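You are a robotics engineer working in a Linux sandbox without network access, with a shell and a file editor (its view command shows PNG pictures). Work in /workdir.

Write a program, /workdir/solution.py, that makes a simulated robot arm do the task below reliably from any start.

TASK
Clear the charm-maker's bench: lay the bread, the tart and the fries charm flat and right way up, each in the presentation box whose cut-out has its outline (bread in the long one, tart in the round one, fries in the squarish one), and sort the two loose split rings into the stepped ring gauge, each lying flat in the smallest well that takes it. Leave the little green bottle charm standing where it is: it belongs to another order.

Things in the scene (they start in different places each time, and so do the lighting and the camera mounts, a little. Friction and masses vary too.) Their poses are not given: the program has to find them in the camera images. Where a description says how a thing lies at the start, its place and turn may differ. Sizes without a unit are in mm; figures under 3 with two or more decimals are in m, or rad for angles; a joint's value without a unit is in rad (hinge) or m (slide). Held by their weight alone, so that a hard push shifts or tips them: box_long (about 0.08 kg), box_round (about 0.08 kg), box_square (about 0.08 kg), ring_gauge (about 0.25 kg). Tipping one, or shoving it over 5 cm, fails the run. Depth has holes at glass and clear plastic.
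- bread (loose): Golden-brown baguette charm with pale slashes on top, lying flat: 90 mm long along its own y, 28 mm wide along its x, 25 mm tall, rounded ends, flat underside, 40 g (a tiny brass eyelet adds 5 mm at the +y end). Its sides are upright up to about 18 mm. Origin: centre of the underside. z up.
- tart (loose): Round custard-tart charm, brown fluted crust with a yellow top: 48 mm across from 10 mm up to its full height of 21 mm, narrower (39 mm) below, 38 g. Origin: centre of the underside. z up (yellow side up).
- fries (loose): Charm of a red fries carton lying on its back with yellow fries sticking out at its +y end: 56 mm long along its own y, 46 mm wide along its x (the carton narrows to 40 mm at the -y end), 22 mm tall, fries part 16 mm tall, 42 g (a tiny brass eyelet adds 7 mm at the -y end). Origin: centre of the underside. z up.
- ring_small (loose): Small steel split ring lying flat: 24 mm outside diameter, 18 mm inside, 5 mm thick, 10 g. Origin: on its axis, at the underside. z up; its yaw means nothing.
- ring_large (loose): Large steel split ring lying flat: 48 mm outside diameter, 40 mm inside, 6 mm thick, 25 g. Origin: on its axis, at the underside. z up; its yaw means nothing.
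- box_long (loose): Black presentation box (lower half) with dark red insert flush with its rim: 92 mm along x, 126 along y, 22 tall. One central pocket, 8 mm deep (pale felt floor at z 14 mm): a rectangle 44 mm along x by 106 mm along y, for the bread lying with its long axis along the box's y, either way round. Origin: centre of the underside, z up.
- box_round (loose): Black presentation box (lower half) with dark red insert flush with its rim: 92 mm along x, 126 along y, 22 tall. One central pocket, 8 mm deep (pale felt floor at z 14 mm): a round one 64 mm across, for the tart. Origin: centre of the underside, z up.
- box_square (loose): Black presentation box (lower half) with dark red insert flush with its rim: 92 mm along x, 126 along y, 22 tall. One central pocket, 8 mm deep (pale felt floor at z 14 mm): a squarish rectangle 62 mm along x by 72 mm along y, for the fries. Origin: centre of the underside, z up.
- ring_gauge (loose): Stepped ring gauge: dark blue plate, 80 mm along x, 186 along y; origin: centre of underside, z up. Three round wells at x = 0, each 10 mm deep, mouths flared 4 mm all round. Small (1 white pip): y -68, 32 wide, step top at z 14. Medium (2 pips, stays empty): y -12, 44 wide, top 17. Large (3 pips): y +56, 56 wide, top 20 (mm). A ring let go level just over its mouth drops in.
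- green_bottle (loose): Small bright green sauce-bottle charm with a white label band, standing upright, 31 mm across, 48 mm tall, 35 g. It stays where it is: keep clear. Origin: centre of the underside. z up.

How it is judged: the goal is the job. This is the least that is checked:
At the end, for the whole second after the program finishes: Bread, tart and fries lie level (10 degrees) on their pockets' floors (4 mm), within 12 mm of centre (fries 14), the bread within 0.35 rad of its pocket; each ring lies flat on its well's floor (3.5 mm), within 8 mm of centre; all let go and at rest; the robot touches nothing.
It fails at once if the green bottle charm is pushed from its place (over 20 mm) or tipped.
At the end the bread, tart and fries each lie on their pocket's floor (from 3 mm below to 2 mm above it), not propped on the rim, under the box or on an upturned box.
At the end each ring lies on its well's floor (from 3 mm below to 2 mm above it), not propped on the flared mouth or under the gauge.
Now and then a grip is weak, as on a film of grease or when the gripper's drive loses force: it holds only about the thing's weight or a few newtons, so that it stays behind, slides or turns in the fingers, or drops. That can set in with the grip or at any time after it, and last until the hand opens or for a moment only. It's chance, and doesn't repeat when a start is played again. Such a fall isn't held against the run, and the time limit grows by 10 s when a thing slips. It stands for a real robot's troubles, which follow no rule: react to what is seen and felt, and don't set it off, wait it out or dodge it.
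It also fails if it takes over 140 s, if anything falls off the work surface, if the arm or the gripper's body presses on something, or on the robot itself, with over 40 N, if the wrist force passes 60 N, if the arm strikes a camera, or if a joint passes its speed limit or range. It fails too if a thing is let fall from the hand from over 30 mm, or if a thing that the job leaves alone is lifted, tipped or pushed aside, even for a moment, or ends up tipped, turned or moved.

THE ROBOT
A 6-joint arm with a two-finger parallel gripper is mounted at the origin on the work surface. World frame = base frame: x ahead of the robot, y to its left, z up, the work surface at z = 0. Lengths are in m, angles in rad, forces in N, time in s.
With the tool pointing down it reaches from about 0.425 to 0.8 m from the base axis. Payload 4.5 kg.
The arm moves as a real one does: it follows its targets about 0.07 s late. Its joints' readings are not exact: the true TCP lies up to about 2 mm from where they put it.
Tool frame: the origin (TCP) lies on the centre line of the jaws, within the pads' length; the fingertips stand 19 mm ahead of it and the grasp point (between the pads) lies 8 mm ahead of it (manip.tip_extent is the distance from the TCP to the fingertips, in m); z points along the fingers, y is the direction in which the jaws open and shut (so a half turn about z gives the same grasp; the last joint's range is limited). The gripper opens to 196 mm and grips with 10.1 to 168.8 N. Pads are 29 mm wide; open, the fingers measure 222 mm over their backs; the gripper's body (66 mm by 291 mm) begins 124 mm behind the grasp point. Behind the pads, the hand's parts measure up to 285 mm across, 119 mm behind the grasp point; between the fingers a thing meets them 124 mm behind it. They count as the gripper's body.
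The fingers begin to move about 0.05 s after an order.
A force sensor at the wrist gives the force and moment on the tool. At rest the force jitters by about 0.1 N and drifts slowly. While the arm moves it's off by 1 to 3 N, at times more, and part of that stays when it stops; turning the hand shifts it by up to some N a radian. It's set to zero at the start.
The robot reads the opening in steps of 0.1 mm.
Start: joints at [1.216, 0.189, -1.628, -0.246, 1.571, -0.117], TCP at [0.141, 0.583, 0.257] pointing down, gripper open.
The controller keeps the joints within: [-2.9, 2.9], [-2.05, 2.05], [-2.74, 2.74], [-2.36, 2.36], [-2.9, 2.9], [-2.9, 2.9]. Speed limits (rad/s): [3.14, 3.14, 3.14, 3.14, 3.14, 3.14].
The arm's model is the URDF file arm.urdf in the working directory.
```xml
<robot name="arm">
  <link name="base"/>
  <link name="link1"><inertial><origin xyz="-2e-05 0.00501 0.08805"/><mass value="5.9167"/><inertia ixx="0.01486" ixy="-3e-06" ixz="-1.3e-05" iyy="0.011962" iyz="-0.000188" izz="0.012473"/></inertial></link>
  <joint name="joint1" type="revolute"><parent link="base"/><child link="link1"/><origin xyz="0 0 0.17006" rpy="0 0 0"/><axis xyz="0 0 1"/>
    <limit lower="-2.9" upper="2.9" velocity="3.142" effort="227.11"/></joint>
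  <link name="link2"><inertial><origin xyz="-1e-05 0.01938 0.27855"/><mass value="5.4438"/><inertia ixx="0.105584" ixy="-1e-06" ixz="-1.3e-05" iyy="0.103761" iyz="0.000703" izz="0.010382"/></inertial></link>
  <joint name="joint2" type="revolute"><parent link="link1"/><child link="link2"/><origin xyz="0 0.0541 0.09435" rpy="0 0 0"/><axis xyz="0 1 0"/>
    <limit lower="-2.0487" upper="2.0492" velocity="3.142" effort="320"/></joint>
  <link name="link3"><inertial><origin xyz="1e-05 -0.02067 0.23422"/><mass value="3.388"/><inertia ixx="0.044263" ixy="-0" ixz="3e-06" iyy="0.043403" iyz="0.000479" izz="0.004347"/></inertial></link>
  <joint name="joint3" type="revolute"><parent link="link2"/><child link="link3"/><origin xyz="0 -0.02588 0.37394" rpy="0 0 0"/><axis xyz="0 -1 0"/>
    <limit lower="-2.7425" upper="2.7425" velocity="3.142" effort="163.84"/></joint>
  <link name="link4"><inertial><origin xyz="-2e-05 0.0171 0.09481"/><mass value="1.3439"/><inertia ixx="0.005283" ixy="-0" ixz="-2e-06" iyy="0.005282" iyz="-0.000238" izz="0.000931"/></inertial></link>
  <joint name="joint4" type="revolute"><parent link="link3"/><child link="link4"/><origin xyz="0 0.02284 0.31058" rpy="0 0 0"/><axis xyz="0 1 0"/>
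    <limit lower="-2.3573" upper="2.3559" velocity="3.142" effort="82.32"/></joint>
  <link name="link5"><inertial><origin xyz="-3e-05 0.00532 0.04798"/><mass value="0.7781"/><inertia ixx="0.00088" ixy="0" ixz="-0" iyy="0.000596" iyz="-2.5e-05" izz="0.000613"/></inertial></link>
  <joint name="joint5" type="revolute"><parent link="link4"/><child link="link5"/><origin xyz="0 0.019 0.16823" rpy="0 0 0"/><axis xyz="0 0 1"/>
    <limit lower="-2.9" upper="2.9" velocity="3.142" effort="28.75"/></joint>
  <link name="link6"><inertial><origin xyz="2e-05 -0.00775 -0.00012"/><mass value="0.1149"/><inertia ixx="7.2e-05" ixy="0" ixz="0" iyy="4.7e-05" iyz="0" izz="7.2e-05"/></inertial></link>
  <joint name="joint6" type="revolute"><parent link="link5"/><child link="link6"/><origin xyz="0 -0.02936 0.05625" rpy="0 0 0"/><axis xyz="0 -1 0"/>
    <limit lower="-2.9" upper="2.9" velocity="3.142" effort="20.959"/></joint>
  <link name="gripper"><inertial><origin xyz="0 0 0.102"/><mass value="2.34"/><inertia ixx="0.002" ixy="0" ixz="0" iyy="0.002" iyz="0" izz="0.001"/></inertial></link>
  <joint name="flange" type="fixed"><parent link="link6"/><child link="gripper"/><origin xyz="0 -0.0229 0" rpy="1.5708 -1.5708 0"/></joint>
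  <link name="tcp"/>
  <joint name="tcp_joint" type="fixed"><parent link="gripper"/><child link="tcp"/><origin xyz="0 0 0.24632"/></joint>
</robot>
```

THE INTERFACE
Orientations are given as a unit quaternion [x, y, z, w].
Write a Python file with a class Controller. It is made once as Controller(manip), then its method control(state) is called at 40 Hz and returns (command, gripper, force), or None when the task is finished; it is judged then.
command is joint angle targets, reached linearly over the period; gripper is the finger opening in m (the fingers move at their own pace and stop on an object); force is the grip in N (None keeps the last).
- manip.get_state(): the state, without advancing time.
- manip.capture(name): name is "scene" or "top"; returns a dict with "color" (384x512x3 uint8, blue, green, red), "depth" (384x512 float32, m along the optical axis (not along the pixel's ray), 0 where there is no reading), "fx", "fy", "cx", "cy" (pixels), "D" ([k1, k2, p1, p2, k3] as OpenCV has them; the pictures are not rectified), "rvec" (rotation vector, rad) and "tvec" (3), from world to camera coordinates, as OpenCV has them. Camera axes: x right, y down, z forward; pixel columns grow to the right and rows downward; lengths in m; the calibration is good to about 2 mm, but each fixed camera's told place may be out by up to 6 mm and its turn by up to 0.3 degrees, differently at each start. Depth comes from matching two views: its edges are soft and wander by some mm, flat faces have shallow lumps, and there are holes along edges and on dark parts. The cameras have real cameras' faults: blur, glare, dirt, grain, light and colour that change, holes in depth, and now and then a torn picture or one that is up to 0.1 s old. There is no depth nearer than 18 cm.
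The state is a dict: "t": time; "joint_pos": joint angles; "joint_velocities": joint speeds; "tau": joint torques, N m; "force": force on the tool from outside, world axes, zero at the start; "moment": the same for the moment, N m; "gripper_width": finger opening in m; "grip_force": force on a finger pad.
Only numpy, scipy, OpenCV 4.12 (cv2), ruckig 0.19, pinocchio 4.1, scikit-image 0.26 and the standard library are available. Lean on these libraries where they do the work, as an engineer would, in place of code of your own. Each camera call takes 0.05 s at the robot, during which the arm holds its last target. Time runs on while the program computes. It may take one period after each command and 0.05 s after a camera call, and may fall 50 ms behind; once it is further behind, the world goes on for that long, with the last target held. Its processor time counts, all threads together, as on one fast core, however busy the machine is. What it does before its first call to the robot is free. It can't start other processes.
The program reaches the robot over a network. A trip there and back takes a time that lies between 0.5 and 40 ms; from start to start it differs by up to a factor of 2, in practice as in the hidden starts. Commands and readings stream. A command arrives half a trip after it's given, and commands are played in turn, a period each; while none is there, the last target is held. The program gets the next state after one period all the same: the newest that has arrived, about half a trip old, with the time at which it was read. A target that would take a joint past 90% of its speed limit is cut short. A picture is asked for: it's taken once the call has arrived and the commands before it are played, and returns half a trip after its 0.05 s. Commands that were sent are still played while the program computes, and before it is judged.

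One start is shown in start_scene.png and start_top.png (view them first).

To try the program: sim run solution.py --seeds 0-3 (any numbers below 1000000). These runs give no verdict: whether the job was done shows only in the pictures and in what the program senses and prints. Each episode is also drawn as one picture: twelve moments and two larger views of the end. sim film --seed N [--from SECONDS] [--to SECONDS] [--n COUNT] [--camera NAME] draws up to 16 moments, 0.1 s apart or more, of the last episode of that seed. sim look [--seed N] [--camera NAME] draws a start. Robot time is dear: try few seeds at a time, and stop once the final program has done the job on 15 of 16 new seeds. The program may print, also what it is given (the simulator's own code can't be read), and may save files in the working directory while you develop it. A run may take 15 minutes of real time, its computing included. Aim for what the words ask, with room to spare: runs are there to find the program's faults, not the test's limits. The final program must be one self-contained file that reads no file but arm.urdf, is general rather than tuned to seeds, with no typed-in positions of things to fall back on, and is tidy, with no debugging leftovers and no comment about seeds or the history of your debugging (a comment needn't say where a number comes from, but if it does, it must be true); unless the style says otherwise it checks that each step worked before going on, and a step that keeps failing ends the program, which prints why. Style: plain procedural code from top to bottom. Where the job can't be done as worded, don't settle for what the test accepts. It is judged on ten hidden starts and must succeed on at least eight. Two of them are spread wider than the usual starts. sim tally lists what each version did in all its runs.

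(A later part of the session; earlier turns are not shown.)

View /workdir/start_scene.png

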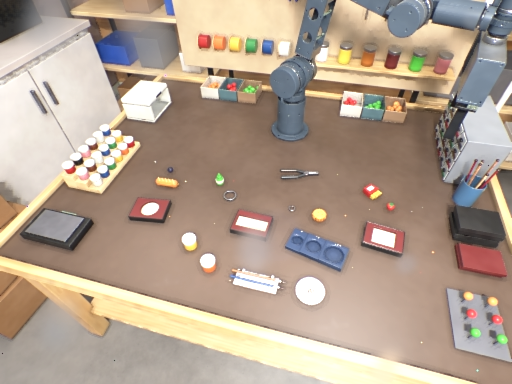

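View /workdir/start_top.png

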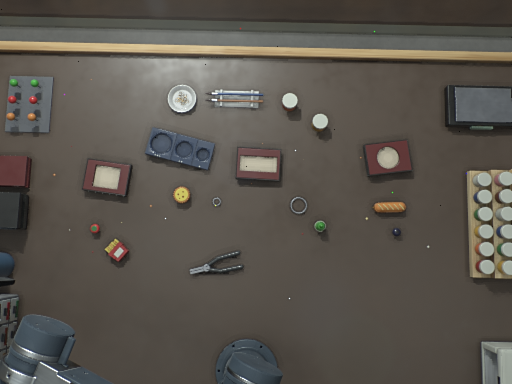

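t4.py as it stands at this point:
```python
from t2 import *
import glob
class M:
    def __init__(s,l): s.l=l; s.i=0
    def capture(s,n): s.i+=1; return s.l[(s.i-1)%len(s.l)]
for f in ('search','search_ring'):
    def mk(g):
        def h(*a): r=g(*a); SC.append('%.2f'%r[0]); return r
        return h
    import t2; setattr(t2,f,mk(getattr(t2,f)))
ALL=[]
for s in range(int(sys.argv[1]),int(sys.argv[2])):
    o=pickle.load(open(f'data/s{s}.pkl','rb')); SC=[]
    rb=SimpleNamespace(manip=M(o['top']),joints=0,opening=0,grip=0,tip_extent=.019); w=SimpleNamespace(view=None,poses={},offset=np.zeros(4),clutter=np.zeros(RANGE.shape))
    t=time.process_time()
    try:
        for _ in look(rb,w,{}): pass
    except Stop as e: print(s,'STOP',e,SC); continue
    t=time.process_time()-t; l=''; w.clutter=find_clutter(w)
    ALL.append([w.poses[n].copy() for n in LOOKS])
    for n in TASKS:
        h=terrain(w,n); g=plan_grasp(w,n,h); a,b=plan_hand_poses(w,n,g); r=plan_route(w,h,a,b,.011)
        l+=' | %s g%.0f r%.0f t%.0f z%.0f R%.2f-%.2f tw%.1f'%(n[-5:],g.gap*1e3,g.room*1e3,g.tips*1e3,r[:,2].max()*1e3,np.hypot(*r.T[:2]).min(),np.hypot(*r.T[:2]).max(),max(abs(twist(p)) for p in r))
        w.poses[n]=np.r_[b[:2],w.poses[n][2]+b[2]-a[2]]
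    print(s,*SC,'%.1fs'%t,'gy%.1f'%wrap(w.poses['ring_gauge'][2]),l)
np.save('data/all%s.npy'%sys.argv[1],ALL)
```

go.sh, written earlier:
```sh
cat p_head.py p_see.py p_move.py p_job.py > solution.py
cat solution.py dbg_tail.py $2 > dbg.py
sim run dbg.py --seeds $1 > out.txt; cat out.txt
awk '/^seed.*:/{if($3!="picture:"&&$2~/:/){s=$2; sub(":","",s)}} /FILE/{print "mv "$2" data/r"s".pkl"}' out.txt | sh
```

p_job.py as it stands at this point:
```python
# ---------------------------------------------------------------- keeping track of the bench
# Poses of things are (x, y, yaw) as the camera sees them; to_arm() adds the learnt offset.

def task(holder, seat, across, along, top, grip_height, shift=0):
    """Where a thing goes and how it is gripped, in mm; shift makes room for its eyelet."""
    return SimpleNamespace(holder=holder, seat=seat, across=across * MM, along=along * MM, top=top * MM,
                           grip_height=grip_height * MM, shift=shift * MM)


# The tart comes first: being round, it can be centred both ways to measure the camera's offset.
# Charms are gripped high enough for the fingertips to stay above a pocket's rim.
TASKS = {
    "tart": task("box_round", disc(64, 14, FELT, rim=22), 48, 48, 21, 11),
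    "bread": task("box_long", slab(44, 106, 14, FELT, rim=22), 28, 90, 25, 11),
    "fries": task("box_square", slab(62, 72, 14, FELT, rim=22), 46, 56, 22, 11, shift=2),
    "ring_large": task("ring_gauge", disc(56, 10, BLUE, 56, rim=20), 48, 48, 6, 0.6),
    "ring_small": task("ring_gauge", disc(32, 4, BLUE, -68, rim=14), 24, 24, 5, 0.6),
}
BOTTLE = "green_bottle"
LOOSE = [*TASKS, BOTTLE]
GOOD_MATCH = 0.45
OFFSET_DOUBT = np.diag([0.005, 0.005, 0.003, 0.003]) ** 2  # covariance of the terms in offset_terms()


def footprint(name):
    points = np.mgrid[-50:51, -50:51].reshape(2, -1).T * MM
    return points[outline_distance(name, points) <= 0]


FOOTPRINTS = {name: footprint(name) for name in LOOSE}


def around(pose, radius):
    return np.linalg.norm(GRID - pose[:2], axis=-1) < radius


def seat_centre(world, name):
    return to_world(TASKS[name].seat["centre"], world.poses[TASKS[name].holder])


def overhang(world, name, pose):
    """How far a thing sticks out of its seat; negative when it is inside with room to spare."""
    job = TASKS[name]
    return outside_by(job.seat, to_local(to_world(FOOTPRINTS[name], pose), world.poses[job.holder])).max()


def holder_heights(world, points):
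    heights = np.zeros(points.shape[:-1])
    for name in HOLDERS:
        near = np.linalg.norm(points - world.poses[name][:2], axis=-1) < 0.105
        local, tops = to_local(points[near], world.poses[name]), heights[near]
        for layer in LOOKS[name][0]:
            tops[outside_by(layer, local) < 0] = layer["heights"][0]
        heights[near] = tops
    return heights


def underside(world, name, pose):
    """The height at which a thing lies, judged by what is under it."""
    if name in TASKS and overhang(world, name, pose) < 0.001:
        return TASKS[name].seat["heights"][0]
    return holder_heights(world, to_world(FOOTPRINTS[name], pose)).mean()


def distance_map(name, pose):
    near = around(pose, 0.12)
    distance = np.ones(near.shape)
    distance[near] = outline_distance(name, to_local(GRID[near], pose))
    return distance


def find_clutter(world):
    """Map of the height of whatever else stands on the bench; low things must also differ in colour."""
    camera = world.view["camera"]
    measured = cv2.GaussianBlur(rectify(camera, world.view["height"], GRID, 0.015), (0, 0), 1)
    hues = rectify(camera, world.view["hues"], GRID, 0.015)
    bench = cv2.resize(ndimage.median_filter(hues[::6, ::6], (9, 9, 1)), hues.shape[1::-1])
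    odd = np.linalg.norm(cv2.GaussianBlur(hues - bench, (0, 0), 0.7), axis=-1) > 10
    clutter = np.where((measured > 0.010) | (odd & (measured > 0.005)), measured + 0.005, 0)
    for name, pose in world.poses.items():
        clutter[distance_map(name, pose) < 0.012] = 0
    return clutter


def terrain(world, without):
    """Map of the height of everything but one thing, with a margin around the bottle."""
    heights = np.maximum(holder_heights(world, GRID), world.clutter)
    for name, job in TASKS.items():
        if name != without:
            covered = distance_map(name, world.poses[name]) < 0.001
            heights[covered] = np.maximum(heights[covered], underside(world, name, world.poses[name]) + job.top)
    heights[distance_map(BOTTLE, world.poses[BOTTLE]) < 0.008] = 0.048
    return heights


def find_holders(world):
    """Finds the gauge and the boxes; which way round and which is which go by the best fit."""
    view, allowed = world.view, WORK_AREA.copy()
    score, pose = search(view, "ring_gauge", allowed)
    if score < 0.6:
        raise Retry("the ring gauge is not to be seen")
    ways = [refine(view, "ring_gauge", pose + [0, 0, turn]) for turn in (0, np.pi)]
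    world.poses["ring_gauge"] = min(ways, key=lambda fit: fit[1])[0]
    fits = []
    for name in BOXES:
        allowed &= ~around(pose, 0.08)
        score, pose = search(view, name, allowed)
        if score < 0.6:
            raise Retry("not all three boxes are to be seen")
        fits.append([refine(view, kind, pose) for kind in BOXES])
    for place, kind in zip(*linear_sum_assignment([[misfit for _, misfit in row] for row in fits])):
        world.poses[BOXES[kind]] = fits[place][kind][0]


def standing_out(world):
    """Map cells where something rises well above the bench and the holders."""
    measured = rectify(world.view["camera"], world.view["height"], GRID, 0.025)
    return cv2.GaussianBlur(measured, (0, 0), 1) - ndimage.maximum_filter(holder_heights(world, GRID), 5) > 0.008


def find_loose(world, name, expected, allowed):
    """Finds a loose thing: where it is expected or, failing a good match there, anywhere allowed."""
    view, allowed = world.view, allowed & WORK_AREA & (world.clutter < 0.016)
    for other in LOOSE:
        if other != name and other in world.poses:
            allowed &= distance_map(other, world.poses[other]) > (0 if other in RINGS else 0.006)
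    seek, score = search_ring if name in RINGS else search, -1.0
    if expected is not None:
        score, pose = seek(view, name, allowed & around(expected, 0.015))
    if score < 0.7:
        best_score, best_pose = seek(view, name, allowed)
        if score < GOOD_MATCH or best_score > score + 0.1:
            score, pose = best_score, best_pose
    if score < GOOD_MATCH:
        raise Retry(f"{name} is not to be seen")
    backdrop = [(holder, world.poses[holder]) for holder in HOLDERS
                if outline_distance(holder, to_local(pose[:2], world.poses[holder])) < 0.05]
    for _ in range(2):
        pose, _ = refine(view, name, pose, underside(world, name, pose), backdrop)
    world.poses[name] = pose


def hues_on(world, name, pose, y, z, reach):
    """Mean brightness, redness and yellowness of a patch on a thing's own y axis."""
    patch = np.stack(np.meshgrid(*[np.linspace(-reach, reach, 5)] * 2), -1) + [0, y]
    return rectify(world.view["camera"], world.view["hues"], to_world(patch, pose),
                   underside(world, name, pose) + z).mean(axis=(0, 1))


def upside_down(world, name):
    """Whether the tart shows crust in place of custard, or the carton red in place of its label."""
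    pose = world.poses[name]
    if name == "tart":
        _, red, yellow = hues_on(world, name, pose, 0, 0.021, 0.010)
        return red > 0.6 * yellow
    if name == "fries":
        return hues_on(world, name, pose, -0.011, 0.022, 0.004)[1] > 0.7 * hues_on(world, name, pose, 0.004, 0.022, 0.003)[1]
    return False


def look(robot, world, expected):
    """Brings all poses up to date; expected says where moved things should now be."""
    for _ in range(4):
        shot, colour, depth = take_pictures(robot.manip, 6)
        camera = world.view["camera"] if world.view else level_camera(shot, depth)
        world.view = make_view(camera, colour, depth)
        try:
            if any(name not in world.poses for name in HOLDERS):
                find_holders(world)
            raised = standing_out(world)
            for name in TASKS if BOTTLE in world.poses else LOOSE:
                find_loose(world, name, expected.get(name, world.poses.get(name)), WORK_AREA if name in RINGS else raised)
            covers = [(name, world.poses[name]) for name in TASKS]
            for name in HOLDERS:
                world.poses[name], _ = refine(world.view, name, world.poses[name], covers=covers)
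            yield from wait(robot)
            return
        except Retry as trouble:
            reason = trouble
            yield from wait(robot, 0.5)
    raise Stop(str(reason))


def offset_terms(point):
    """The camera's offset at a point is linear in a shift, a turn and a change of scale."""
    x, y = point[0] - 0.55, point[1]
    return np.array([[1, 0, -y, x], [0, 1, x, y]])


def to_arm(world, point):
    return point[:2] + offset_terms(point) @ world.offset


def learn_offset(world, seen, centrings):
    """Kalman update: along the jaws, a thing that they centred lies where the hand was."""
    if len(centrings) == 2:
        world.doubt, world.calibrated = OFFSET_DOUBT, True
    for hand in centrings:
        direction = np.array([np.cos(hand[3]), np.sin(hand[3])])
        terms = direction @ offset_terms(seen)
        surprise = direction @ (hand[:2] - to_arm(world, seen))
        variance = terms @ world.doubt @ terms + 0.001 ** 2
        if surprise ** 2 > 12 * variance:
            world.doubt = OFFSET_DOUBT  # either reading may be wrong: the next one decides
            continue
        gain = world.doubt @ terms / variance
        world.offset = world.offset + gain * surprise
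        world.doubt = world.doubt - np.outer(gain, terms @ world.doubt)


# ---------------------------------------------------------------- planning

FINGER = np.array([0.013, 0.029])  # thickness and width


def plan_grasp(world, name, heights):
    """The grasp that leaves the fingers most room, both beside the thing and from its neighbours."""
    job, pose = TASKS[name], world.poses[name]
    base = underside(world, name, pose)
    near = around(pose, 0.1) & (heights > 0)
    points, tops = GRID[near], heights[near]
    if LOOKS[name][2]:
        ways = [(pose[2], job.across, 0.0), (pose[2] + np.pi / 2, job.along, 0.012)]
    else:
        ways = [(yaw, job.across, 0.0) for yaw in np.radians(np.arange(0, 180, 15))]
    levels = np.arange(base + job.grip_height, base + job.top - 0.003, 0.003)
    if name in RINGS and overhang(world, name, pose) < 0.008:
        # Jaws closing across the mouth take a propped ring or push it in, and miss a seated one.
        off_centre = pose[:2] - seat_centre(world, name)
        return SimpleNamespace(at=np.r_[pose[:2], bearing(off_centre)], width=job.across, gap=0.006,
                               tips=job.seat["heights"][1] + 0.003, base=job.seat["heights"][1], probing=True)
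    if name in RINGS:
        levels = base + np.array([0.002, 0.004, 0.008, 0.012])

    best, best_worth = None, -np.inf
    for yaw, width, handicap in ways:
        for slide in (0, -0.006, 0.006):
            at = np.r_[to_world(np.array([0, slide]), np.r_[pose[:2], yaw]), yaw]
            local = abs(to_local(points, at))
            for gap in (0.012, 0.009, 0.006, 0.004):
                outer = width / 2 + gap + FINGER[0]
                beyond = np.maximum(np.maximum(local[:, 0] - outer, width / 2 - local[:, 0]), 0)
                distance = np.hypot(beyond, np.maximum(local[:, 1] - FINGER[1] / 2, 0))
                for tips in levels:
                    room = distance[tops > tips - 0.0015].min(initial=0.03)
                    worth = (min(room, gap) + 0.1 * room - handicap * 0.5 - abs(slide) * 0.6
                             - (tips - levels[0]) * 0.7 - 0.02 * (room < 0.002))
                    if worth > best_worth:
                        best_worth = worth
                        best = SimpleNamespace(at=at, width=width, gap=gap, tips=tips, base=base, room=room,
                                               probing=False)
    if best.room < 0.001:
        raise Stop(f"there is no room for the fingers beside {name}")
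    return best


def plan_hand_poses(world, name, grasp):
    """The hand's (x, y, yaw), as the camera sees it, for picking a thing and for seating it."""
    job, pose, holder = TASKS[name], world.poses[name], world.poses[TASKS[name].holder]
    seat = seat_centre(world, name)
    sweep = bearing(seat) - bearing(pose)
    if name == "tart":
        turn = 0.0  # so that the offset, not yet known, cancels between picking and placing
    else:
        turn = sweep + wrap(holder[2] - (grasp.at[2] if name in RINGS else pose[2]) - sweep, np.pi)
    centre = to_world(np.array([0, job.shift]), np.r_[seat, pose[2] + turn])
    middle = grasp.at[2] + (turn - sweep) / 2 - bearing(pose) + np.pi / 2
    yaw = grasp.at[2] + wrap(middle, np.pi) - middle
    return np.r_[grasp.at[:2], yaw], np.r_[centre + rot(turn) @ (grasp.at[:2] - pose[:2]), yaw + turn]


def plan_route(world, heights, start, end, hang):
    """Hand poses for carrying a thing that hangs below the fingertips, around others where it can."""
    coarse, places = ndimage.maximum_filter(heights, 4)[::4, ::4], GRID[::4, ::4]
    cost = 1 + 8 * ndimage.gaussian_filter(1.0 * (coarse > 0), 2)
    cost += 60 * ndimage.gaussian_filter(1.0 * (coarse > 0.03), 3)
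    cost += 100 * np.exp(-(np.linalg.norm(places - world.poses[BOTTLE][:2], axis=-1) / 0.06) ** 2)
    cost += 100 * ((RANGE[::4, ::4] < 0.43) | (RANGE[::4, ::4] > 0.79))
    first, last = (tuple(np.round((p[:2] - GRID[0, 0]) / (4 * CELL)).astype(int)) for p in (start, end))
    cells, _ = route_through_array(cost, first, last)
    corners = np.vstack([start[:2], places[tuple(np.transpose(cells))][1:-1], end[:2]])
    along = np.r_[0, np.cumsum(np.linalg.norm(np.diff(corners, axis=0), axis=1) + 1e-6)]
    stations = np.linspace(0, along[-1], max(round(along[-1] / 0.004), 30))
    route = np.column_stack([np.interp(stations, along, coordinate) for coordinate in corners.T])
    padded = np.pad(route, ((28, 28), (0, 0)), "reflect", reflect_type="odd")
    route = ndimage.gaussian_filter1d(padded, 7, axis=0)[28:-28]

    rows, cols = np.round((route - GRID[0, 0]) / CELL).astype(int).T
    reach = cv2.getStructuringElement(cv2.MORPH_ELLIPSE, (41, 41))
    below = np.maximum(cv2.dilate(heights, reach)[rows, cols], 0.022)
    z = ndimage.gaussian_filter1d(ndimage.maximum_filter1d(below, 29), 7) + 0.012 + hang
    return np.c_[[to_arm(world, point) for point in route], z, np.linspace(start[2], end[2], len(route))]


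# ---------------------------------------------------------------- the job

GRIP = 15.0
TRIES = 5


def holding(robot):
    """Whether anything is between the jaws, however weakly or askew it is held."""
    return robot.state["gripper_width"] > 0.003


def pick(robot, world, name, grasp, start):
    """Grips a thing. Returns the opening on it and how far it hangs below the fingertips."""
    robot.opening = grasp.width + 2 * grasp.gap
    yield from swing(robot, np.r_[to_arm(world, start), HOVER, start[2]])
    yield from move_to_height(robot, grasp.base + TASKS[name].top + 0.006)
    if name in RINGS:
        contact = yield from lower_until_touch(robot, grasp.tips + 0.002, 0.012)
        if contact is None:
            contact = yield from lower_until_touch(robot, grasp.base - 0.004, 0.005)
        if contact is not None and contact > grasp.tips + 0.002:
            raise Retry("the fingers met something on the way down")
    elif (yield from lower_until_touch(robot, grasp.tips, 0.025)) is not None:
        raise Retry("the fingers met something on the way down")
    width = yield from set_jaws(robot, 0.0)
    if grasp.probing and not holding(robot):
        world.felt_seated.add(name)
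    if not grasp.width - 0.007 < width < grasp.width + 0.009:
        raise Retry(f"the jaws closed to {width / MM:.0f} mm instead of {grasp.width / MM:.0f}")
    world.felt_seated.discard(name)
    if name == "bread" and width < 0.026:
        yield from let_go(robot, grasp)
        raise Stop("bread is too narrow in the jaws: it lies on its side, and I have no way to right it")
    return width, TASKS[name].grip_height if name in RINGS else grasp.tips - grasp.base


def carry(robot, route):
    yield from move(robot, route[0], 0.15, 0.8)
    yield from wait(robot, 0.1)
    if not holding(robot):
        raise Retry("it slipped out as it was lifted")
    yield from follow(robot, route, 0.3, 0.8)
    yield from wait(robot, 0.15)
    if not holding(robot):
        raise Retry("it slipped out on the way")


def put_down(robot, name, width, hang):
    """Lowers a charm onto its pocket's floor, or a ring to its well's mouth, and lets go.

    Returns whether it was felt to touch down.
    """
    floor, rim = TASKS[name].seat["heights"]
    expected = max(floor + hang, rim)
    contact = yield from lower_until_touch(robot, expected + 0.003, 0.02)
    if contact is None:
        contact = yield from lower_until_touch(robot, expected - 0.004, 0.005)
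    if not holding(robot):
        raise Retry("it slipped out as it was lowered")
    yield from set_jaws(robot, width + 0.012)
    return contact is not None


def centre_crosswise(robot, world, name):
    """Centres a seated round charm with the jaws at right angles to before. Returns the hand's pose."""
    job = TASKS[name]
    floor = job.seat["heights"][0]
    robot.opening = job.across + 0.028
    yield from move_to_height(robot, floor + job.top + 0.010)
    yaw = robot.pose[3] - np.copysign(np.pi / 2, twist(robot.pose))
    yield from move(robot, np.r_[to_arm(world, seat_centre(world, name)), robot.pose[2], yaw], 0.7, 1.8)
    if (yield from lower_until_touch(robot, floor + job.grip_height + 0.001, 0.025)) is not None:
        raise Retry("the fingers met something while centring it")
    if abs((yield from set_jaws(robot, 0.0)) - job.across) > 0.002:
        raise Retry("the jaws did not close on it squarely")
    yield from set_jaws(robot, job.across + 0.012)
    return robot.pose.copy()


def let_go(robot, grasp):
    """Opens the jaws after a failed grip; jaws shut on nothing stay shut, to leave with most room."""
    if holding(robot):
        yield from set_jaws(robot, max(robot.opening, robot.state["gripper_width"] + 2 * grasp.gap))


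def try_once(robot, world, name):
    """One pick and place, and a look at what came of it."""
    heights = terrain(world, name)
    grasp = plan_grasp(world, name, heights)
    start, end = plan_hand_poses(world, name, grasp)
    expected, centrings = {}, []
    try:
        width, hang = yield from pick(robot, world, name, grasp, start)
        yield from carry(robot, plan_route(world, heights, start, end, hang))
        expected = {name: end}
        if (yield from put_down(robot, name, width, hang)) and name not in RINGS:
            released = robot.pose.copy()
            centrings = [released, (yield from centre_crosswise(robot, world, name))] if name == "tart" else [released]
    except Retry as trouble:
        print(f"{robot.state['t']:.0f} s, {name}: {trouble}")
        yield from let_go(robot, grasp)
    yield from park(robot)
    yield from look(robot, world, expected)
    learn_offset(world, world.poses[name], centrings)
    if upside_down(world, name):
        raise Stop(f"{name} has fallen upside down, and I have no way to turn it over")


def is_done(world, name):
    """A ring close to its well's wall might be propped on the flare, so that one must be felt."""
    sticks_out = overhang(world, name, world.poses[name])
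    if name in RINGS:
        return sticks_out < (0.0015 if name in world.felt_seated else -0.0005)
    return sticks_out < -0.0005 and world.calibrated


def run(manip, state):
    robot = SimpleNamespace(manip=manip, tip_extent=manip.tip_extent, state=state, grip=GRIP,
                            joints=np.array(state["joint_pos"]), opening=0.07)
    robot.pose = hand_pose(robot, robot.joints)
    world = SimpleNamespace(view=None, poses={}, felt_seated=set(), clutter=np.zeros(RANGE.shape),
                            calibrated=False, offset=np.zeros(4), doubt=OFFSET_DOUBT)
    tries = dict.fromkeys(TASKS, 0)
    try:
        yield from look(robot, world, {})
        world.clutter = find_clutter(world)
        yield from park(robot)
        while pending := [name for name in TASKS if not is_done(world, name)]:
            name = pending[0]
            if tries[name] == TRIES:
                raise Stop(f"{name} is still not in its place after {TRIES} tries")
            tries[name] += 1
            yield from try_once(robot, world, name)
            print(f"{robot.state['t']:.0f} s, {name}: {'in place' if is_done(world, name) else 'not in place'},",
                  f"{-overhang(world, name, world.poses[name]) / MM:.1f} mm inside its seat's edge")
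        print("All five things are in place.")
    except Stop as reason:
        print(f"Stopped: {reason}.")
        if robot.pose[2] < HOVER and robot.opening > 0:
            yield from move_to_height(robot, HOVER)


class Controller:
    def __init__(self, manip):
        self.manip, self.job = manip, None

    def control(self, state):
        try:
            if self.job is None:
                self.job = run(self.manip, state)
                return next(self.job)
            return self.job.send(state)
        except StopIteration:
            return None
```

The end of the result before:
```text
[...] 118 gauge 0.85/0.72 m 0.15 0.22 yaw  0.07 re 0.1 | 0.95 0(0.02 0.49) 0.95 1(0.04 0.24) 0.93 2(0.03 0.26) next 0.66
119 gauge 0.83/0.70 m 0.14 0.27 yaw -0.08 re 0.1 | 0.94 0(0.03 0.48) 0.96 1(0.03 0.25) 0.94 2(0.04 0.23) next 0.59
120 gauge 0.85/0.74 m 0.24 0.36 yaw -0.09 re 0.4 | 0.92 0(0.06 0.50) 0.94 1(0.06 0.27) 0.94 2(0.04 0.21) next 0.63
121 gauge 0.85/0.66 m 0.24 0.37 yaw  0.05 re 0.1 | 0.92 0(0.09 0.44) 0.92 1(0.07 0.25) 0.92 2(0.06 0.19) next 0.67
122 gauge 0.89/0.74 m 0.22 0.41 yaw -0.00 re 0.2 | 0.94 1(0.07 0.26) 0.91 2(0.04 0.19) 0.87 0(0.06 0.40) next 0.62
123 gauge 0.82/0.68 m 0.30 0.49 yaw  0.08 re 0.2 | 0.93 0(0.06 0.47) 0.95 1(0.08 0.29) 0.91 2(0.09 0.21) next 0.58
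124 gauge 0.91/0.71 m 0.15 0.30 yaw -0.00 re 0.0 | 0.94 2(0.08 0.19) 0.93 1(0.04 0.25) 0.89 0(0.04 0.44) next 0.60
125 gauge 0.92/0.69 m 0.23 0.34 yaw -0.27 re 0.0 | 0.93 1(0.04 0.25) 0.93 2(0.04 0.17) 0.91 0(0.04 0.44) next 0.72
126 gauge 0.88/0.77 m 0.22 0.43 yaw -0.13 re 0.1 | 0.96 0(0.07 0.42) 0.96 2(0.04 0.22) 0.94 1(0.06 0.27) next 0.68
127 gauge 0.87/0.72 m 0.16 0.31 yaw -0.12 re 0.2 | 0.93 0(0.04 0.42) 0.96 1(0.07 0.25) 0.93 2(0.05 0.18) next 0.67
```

```bash
cd /workdir; python3 - <<'E'
s=open('p_job.py').read()
a=s.index('def find_holders'); b=s.index('def standing_out')
s=s[:a]+'''def find_holders(world):
    """Finds the boxes and the gauge; which is which, and which way round, go by the best fit."""
    view, allowed, rough = world.view, WORK_AREA.copy(), []
    for name in HOLDERS:
        score, pose = search(view, name, allowed)
        if score < 0.65:
            raise Retry("not all of the boxes and the gauge are to be seen")
        allowed &= ~around(pose, 0.08)
        rough.append(pose)
    fits = [[refine(view, name, pose) for name in BOXES] for pose in rough[:3]]
    for place, kind in zip(*linear_sum_assignment([[misfit for _, misfit in row] for row in fits])):
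        world.poses[BOXES[kind]] = fits[place][kind][0]
    ways = [refine(view, "ring_gauge", rough[3] + [0, 0, turn]) for turn in (0, np.pi)]
    world.poses["ring_gauge"] = min(ways, key=lambda fit: fit[1])[0]


'''+s[b:]
s=s.replace('''def task(holder, seat, across, along, top, grip_height, shift=0):
    """Where a thing goes and how it is gripped, in mm; shift makes room for its eyelet."""''','''def task(holder, seat, across, along, top, grip_height, margin, shift=0):
    """Where a thing goes and how it is gripped, in mm.

    It counts as seated when seen at least margin inside its seat; shift makes room for its eyelet.
    """''').replace('shift=shift * MM)','margin=margin * MM, shift=shift * MM)')
s=s.replace('48, 48, 21, 11)','48, 48, 21, 11, 0.5)').replace('28, 90, 25, 11)','28, 90, 25, 11, 2)').replace('22, 11, shift','22, 11, 2, shift').replace('6, 0.6)','6, 0.6, 0.5)').replace('5, 0.6)','5, 0.6, 0.5)')
s=s.replace('''    if name in RINGS:
        return sticks_out < (0.0015 if name in world.felt_seated else -0.0005)
    return sticks_out < -0.0005 and world.calibrated''','''    return world.calibrated and sticks_out < (0.0015 if name in world.felt_seated else -TASKS[name].margin)''')
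open('p_job.py','w').write(s)
E
export OMP_NUM_THREADS=1; (python3 t4.py 100 110 & python3 t4.py 110 119 & python3 t4.py 119 128 &  python3 t4.py 0 16 ; wait) | sort -n | cut -c1-70; sh go.sh 110,105,108,121 | grep -v -e FILE -e grasp -e jaws
```

```text
0 0.94 0.95 0.92 0.90 0.97 0.94 0.91 0.85 0.89 0.93 3.0s gy-0.2  | tar
1 0.95 0.92 0.93 0.88 0.95 0.93 0.95 0.84 0.86 0.92 2.7s gy-0.0  | tar
2 0.94 0.95 0.92 0.86 0.93 0.93 0.92 0.92 0.83 0.91 2.9s gy0.1  | tart
3 0.94 0.93 0.88 0.94 0.97 0.92 0.94 0.89 0.83 0.88 2.8s gy0.3  | tart
4 0.94 0.96 0.93 0.84 0.97 0.93 0.91 0.88 0.76 0.92 3.0s gy-0.1  | tar
5 0.94 0.90 0.90 0.89 0.94 0.89 0.92 0.85 0.81 0.88 3.0s gy0.2  | tart
6 0.91 0.94 0.90 0.87 0.95 0.96 0.93 0.89 0.88 0.93 2.7s gy0.2  | tart
7 0.93 0.95 0.90 0.85 0.95 0.91 0.94 0.84 0.84 0.92 3.0s gy0.0  | tart
8 0.93 0.93 0.89 0.91 0.94 0.93 0.93 0.90 0.82 0.85 3.0s gy-0.0  | tar
9 0.94 0.96 0.95 0.89 0.97 0.85 0.89 0.91 0.87 0.89 3.0s gy0.2  | tart
10 0.95 0.94 0.91 0.93 0.97 0.95 0.94 0.87 0.80 0.87 2.9s gy0.3  | tar
11 0.95 0.96 0.89 0.93 0.89 0.87 0.93 0.87 0.85 0.91 2.9s gy0.2  | tar
12 0.94 0.93 0.90 0.85 0.95 0.94 0.89 0.90 0.90 0.84 2.9s gy-0.0  | ta
13 0.93 0.94 0.93 0.87 0.98 0.89 0.92 0.88 0.84 0.90 3.0s gy-0.1  | ta
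14 0.94 0.96 0.92 0.85 0.96 0.95 0.92 0.88 0.89 0.92 3.0s gy0.0  | tar
15 0.95 0.94 0.90 0.92 0.96 0.93 0.84 0.90 0.90 0.89 2.7s gy0.2  | tar
100 0.95 0.94 0.94 0.87 0.95 0.92 0.92 0.88 0.82 0.91 2.9s gy0.0  | ta
101 0.89 0.89 0.83 0.88 0.97 0.92 0.91 0.88 0.86 0.89 2.8s gy0.0  | ta
102 0.92 0.93 0.90 0.91 0.96 0.94 0.90 0.92 0.81 0.82 2.7s gy0.3  | ta
103 0.94 0.95 0.92 0.94 0.95 0.92 0.93 0.82 0.84 0.91 2.9s gy-0.2  | t
104 0.93 0.96 0.92 0.86 0.95 0.91 0.93 0.90 0.85 0.88 2.4s gy-0.0  | t
105 0.94 0.91 0.89 0.81 0.96 0.91 0.95 0.91 0.83 0.91 2.9s gy0.0  | ta
106 0.93 0.95 0.88 0.91 0.94 0.92 0.91 0.91 0.90 0.86 2.9s gy-0.3  | t
107 0.94 0.94 0.91 0.92 0.96 0.94 0.94 0.89 0.84 0.89 2.9s gy0.3  | ta
108 0.94 0.92 0.86 0.87 0.97 0.90 0.95 0.89 0.85 0.88 3.0s gy-0.2  | t
109 0.92 0.94 0.93 0.93 0.94 0.93 0.89 0.88 0.86 0.90 2.9s gy0.2  | ta
110 0.92 0.93 0.90 0.83 0.95 0.91 0.92 0.89 0.81 0.88 2.9s gy0.1  | ta
111 0.94 0.94 0.87 0.95 0.94 0.93 0.91 0.88 0.84 0.91 2.7s gy0.3  | ta
112 0.94 0.94 0.91 0.88 0.95 0.91 0.89 0.85 0.84 0.87 2.8s gy0.0  | ta
113 0.89 0.91 0.90 0.84 0.98 0.93 0.93 0.90 0.87 0.86 2.9s gy0.1  | ta
114 0.91 0.91 0.87 0.92 0.95 0.91 0.93 0.86 0.87 0.82 2.8s gy0.3  | ta
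115 0.95 0.95 0.91 0.83 0.95 0.92 0.89 0.86 0.77 0.88 3.1s gy0.1  | ta
116 0.93 0.91 0.90 0.86 0.97 0.93 0.93 0.90 0.87 0.88 2.9s gy-0.1  | t
117 0.89 0.90 0.85 0.91 0.93 0.91 0.92 0.91 0.82 0.86 3.0s gy0.2  | ta
118 0.95 0.95 0.93 0.85 0.96 0.92 0.91 0.87 0.81 0.93 3.0s gy0.1  | ta
119 0.94 0.96 0.94 0.83 0.92 0.90 0.94 0.89 0.86 0.92 2.8s gy-0.1  | t
120 0.92 0.94 0.94 0.85 0.98 0.95 0.94 0.91 0.81 0.91 2.7s gy-0.1  | t
121 0.92 0.92 0.92 0.85 0.93 0.92 0.91 0.78 0.80 0.87 2.7s gy0.1  | ta
122 0.94 0.91 0.87 0.89 0.93 0.91 0.89 0.80 0.82 0.87 2.8s gy-0.0  | t
123 0.93 0.95 0.91 0.82 0.91 0.91 0.91 0.80 0.74 0.85 3.1s gy0.1  | ta
124 0.94 0.93 0.89 0.91 0.96 0.96 0.95 0.87 0.92 0.90 2.9s gy-0.0  | t
125 0.93 0.93 0.91 0.92 0.94 0.83 0.90 0.85 0.79 0.81 2.9s gy-0.3  | t
126 0.96 0.96 0.94 0.88 0.94 0.93 0.93 0.92 0.87 0.92 3.0s gy-0.1  | t
127 0.93 0.96 0.93 0.87 0.94 0.88 0.89 0.87 0.87 0.87 3.0s gy-0.1  | t
seed 110: ran (93.84 s, 4.0 s of it while the program computed)
  peaks (forces smoothed over 0.04 s; joint_speed as a share of its limit): {'wrist_N': 9.44, 'joint_speed': 0.64}
  printed:
       look t=2.1 _long 0.92 round 0.93 quare 0.90 gauge 0.83 tart 0.95 bread 0.91 fries 0.92 large 0.89 small 0.81 ottle 0.88
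       touch 24.9 (floor 21.0 v 5)
       look t=18.4 tart 0.88 bread 0.91 fries 0.91 large 0.89 small 0.81
       offset [ 7.7 -1.1  0.2  0. ] resid [0.3, 0.0]
    18 s, tart: not in place, -0.1 mm inside its seat's edge
       touch 24.9 (floor 21.0 v 5)
       look t=31.8 tart 0.90 bread 0.91 fries 0.91 large 0.89 small 0.81
       offset [ 7.4 -1.1  0.2  0. ] resid [0.0, 0.0]
    32 s, tart: in place, 7.7 mm inside its seat's edge
       touch 25.0 (floor 21.0 v 5)
       look t=44.6 tart 0.89 bread 0.93 fries 0.92 large 0.89 small 0.81
       offset [ 7.5 -1.1 -0.  -0.1] resid [0.1]
    45 s, bread: in place, 5.7 mm inside its seat's edge
       touch 25.2 (floor 21.0 v 5)
       look t=57.9 tart 0.89 bread 0.93 fries 0.91 large 0.89 small 0.81
       offset [ 7.7 -1.1 -0.5  0.1] resid [0.3]
    58 s, fries: in place, 5.4 mm inside its seat's edge
       touch 0.7 (floor -4.0 v 5)
    64 s, ring_large: it slipped out as it was lifted
       look t=66.4 tart 0.89 bread 0.93 fries 0.91 large 0.89 small 0.81
    66 s, ring_large: not in place, -316.3 mm inside its seat's edge
       touch 0.7 (floor -4.0 v 5)
       touch 20.8 (floor 16.0 v 5)
       look t=78.5 tart 0.89 bread 0.93 fries 0.91 large 0.93 small 0.81
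    79 s, ring_large: in place, 2.2 mm inside its seat's edge
       touch 0.7 (floor -4.0 v 5)
       touch 14.9 (floor 10.0 v 5)
       look t=92.5 tart 0.89 bread 0.93 fries 0.91 large 0.94 small 0.88
    93 s, ring_small: in place, 2.2 mm inside its seat's edge
    All five things are in place.
seed 105: ran (69.78 s, 3.47 s of it while the program computed)
  peaks (forces smoothed over 0.04 s; joint_speed as a share of its limit): {'wrist_N': 12.94, 'joint_speed': 0.64}
  printed:
       look t=2.1 _long 0.94 round 0.91 quare 0.89 gauge 0.81 tart 0.96 bread 0.91 fries 0.95 large 0.91 small 0.83 ottle 0.91
       touch 25.2 (floor 21.0 v 5)
       look t=18.2 tart 0.91 bread 0.91 fries 0.95 large 0.91 small 0.83
       offset [-1.8 -1.9 -0.2  0.1] resid [0.1, 0.1]
    18 s, tart: in place, 5.5 mm inside its seat's edge
       touch 24.8 (floor 21.0 v 5)
       look t=29.5 tart 0.91 bread 0.81 fries 0.95 large 0.91 small 0.83
       offset [-2.9 -2.   2.   1.1] resid [-0.6]
    29 s, bread: in place, 5.5 mm inside its seat's edge
       touch 25.1 (floor 21.0 v 5)
       look t=42.0 tart 0.91 bread 0.79 fries 0.80 large 0.91 small 0.83
       offset [-2.9 -1.9  1.9  1.2] resid [-0.1]
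    42 s, fries: in place, 4.8 mm inside its seat's edge
       touch 0.6 (floor -4.0 v 5)
       touch 20.8 (floor 16.0 v 5)
       look t=54.7 tart 0.90 bread 0.81 fries 0.80 large 0.93 small 0.83
    55 s, ring_large: in place, 1.9 mm inside its seat's edge
       touch 0.5 (floor -4.0 v 5)
       touch 14.8 (floor 10.0 v 5)
       look t=68.5 tart 0.91 bread 0.80 fries 0.81 large 0.93 small 0.90
    68 s, ring_small: in place, 1.5 mm inside its seat's edge
    All five things are in place.
seed 108: ran (69.98 s, 3.71 s of it while the program computed)
  peaks (forces smoothed over 0.04 s; joint_speed as a share of its limit): {'wrist_N': 13.78, 'joint_speed': 0.64}
  printed:
       look t=2.3 _long 0.94 round 0.92 quare 0.86 gauge 0.87 tart 0.97 bread 0.90 fries 0.95 large 0.89 small 0.85 ottle 0.88
       touch 25.2 (floor 21.0 v 5)
       look t=19.1 tart 0.94 bread 0.91 fries 0.95 large 0.89 small 0.86
       offset [-3.   1.3 -0.1 -0.2] resid [0.0, -0.1]
    19 s, tart: in place, 4.8 mm inside its seat's edge
       touch 25.1 (floor 21.0 v 5)
       look t=31.2 tart 0.94 bread 0.86 fries 0.95 large 0.89 small 0.86
       offset [-2.9  1.2  0.5 -0.4] resid [-0.2]
    31 s, bread: in place, 5.2 mm inside its seat's edge
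       touch 22.8 (floor 21.0 v 5)
       look t=44.0 tart 0.94 bread 0.85 fries 0.85 large 0.89 small 0.86
       offset [-3.   1.2  0.8 -0.4] resid [-0.1]
    44 s, fries: in place, 8.0 mm inside its seat's edge
       touch 0.7 (floor -4.0 v 5)
       touch 20.7 (floor 16.0 v 5)
       look t=57.2 tart 0.94 bread 0.87 fries 0.85 large 0.91 small 0.86
    57 s, ring_large: in place, 1.6 mm inside its seat's edge
       touch 0.5 (floor -4.0 v 5)
       touch 14.6 (floor 10.0 v 5)
    66 s, ring_small: it slipped out as it was lowered
       look t=68.7 tart 0.94 bread 0.86 fries 0.85 large 0.90 small 0.89
    69 s, ring_small: in place, 2.5 mm inside its seat's edge
    All five things are in place.
seed 121: ran (66.29 s, 3.17 s of it while the program computed)
  peaks (forces smoothed over 0.04 s; joint_speed as a share of its limit): {'wrist_N': 13.66, 'joint_speed': 0.64}
  printed:
       look t=1.8 _long 0.92 round 0.92 quare 0.92 gauge 0.85 tart 0.93 bread 0.92 fries 0.91 large 0.78 small 0.80 ottle 0.87
       touch 25.2 (floor 21.0 v 5)
       look t=17.0 tart 0.91 bread 0.92 fries 0.92 large 0.78 small 0.80
       offset [ 4.   1.3 -0.5  0.2] resid [-0.1, 0.1]
    17 s, tart: in place, 3.3 mm inside its seat's edge
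       touch 24.8 (floor 21.0 v 5)
       look t=28.0 tart 0.92 bread 0.87 fries 0.90 large 0.79 small 0.80
       offset [ 5.2  1.6  1.1 -0.4] resid [0.6]
    28 s, bread: in place, 5.2 mm inside its seat's edge
       touch 25.3 (floor 21.0 v 5)
       look t=40.0 tart 0.92 bread 0.87 fries 0.92 large 0.79 small 0.80
       offset [6.  1.3 3.  0.5] resid [0.8]
    40 s, fries: in place, 5.4 mm inside its seat's edge
       touch 0.7 (floor -4.0 v 5)
       touch 20.7 (floor 16.0 v 5)
       look t=52.6 tart 0.92 bread 0.86 fries 0.92 large 0.85 small 0.79
    53 s, ring_large: in place, 2.8 mm inside its seat's edge
       touch 0.7 (floor -4.0 v 5)
       touch 14.8 (floor 10.0 v 5)
       look t=65.0 tart 0.91 bread 0.86 fries 0.92 large 0.86 small 0.70
    65 s, ring_small: in place, 2.3 mm inside its seat's edge
    All five things are in place.
seed 105 drawn, picture: /workdir/pics/film_71_105.png
seed 108 drawn, picture: /workdir/pics/film_71_108.png
seed 110 drawn, picture: /workdir/pics/film_71_110.png
seed 121 drawn, picture: /workdir/pics/film_71_121.png
4 run
```

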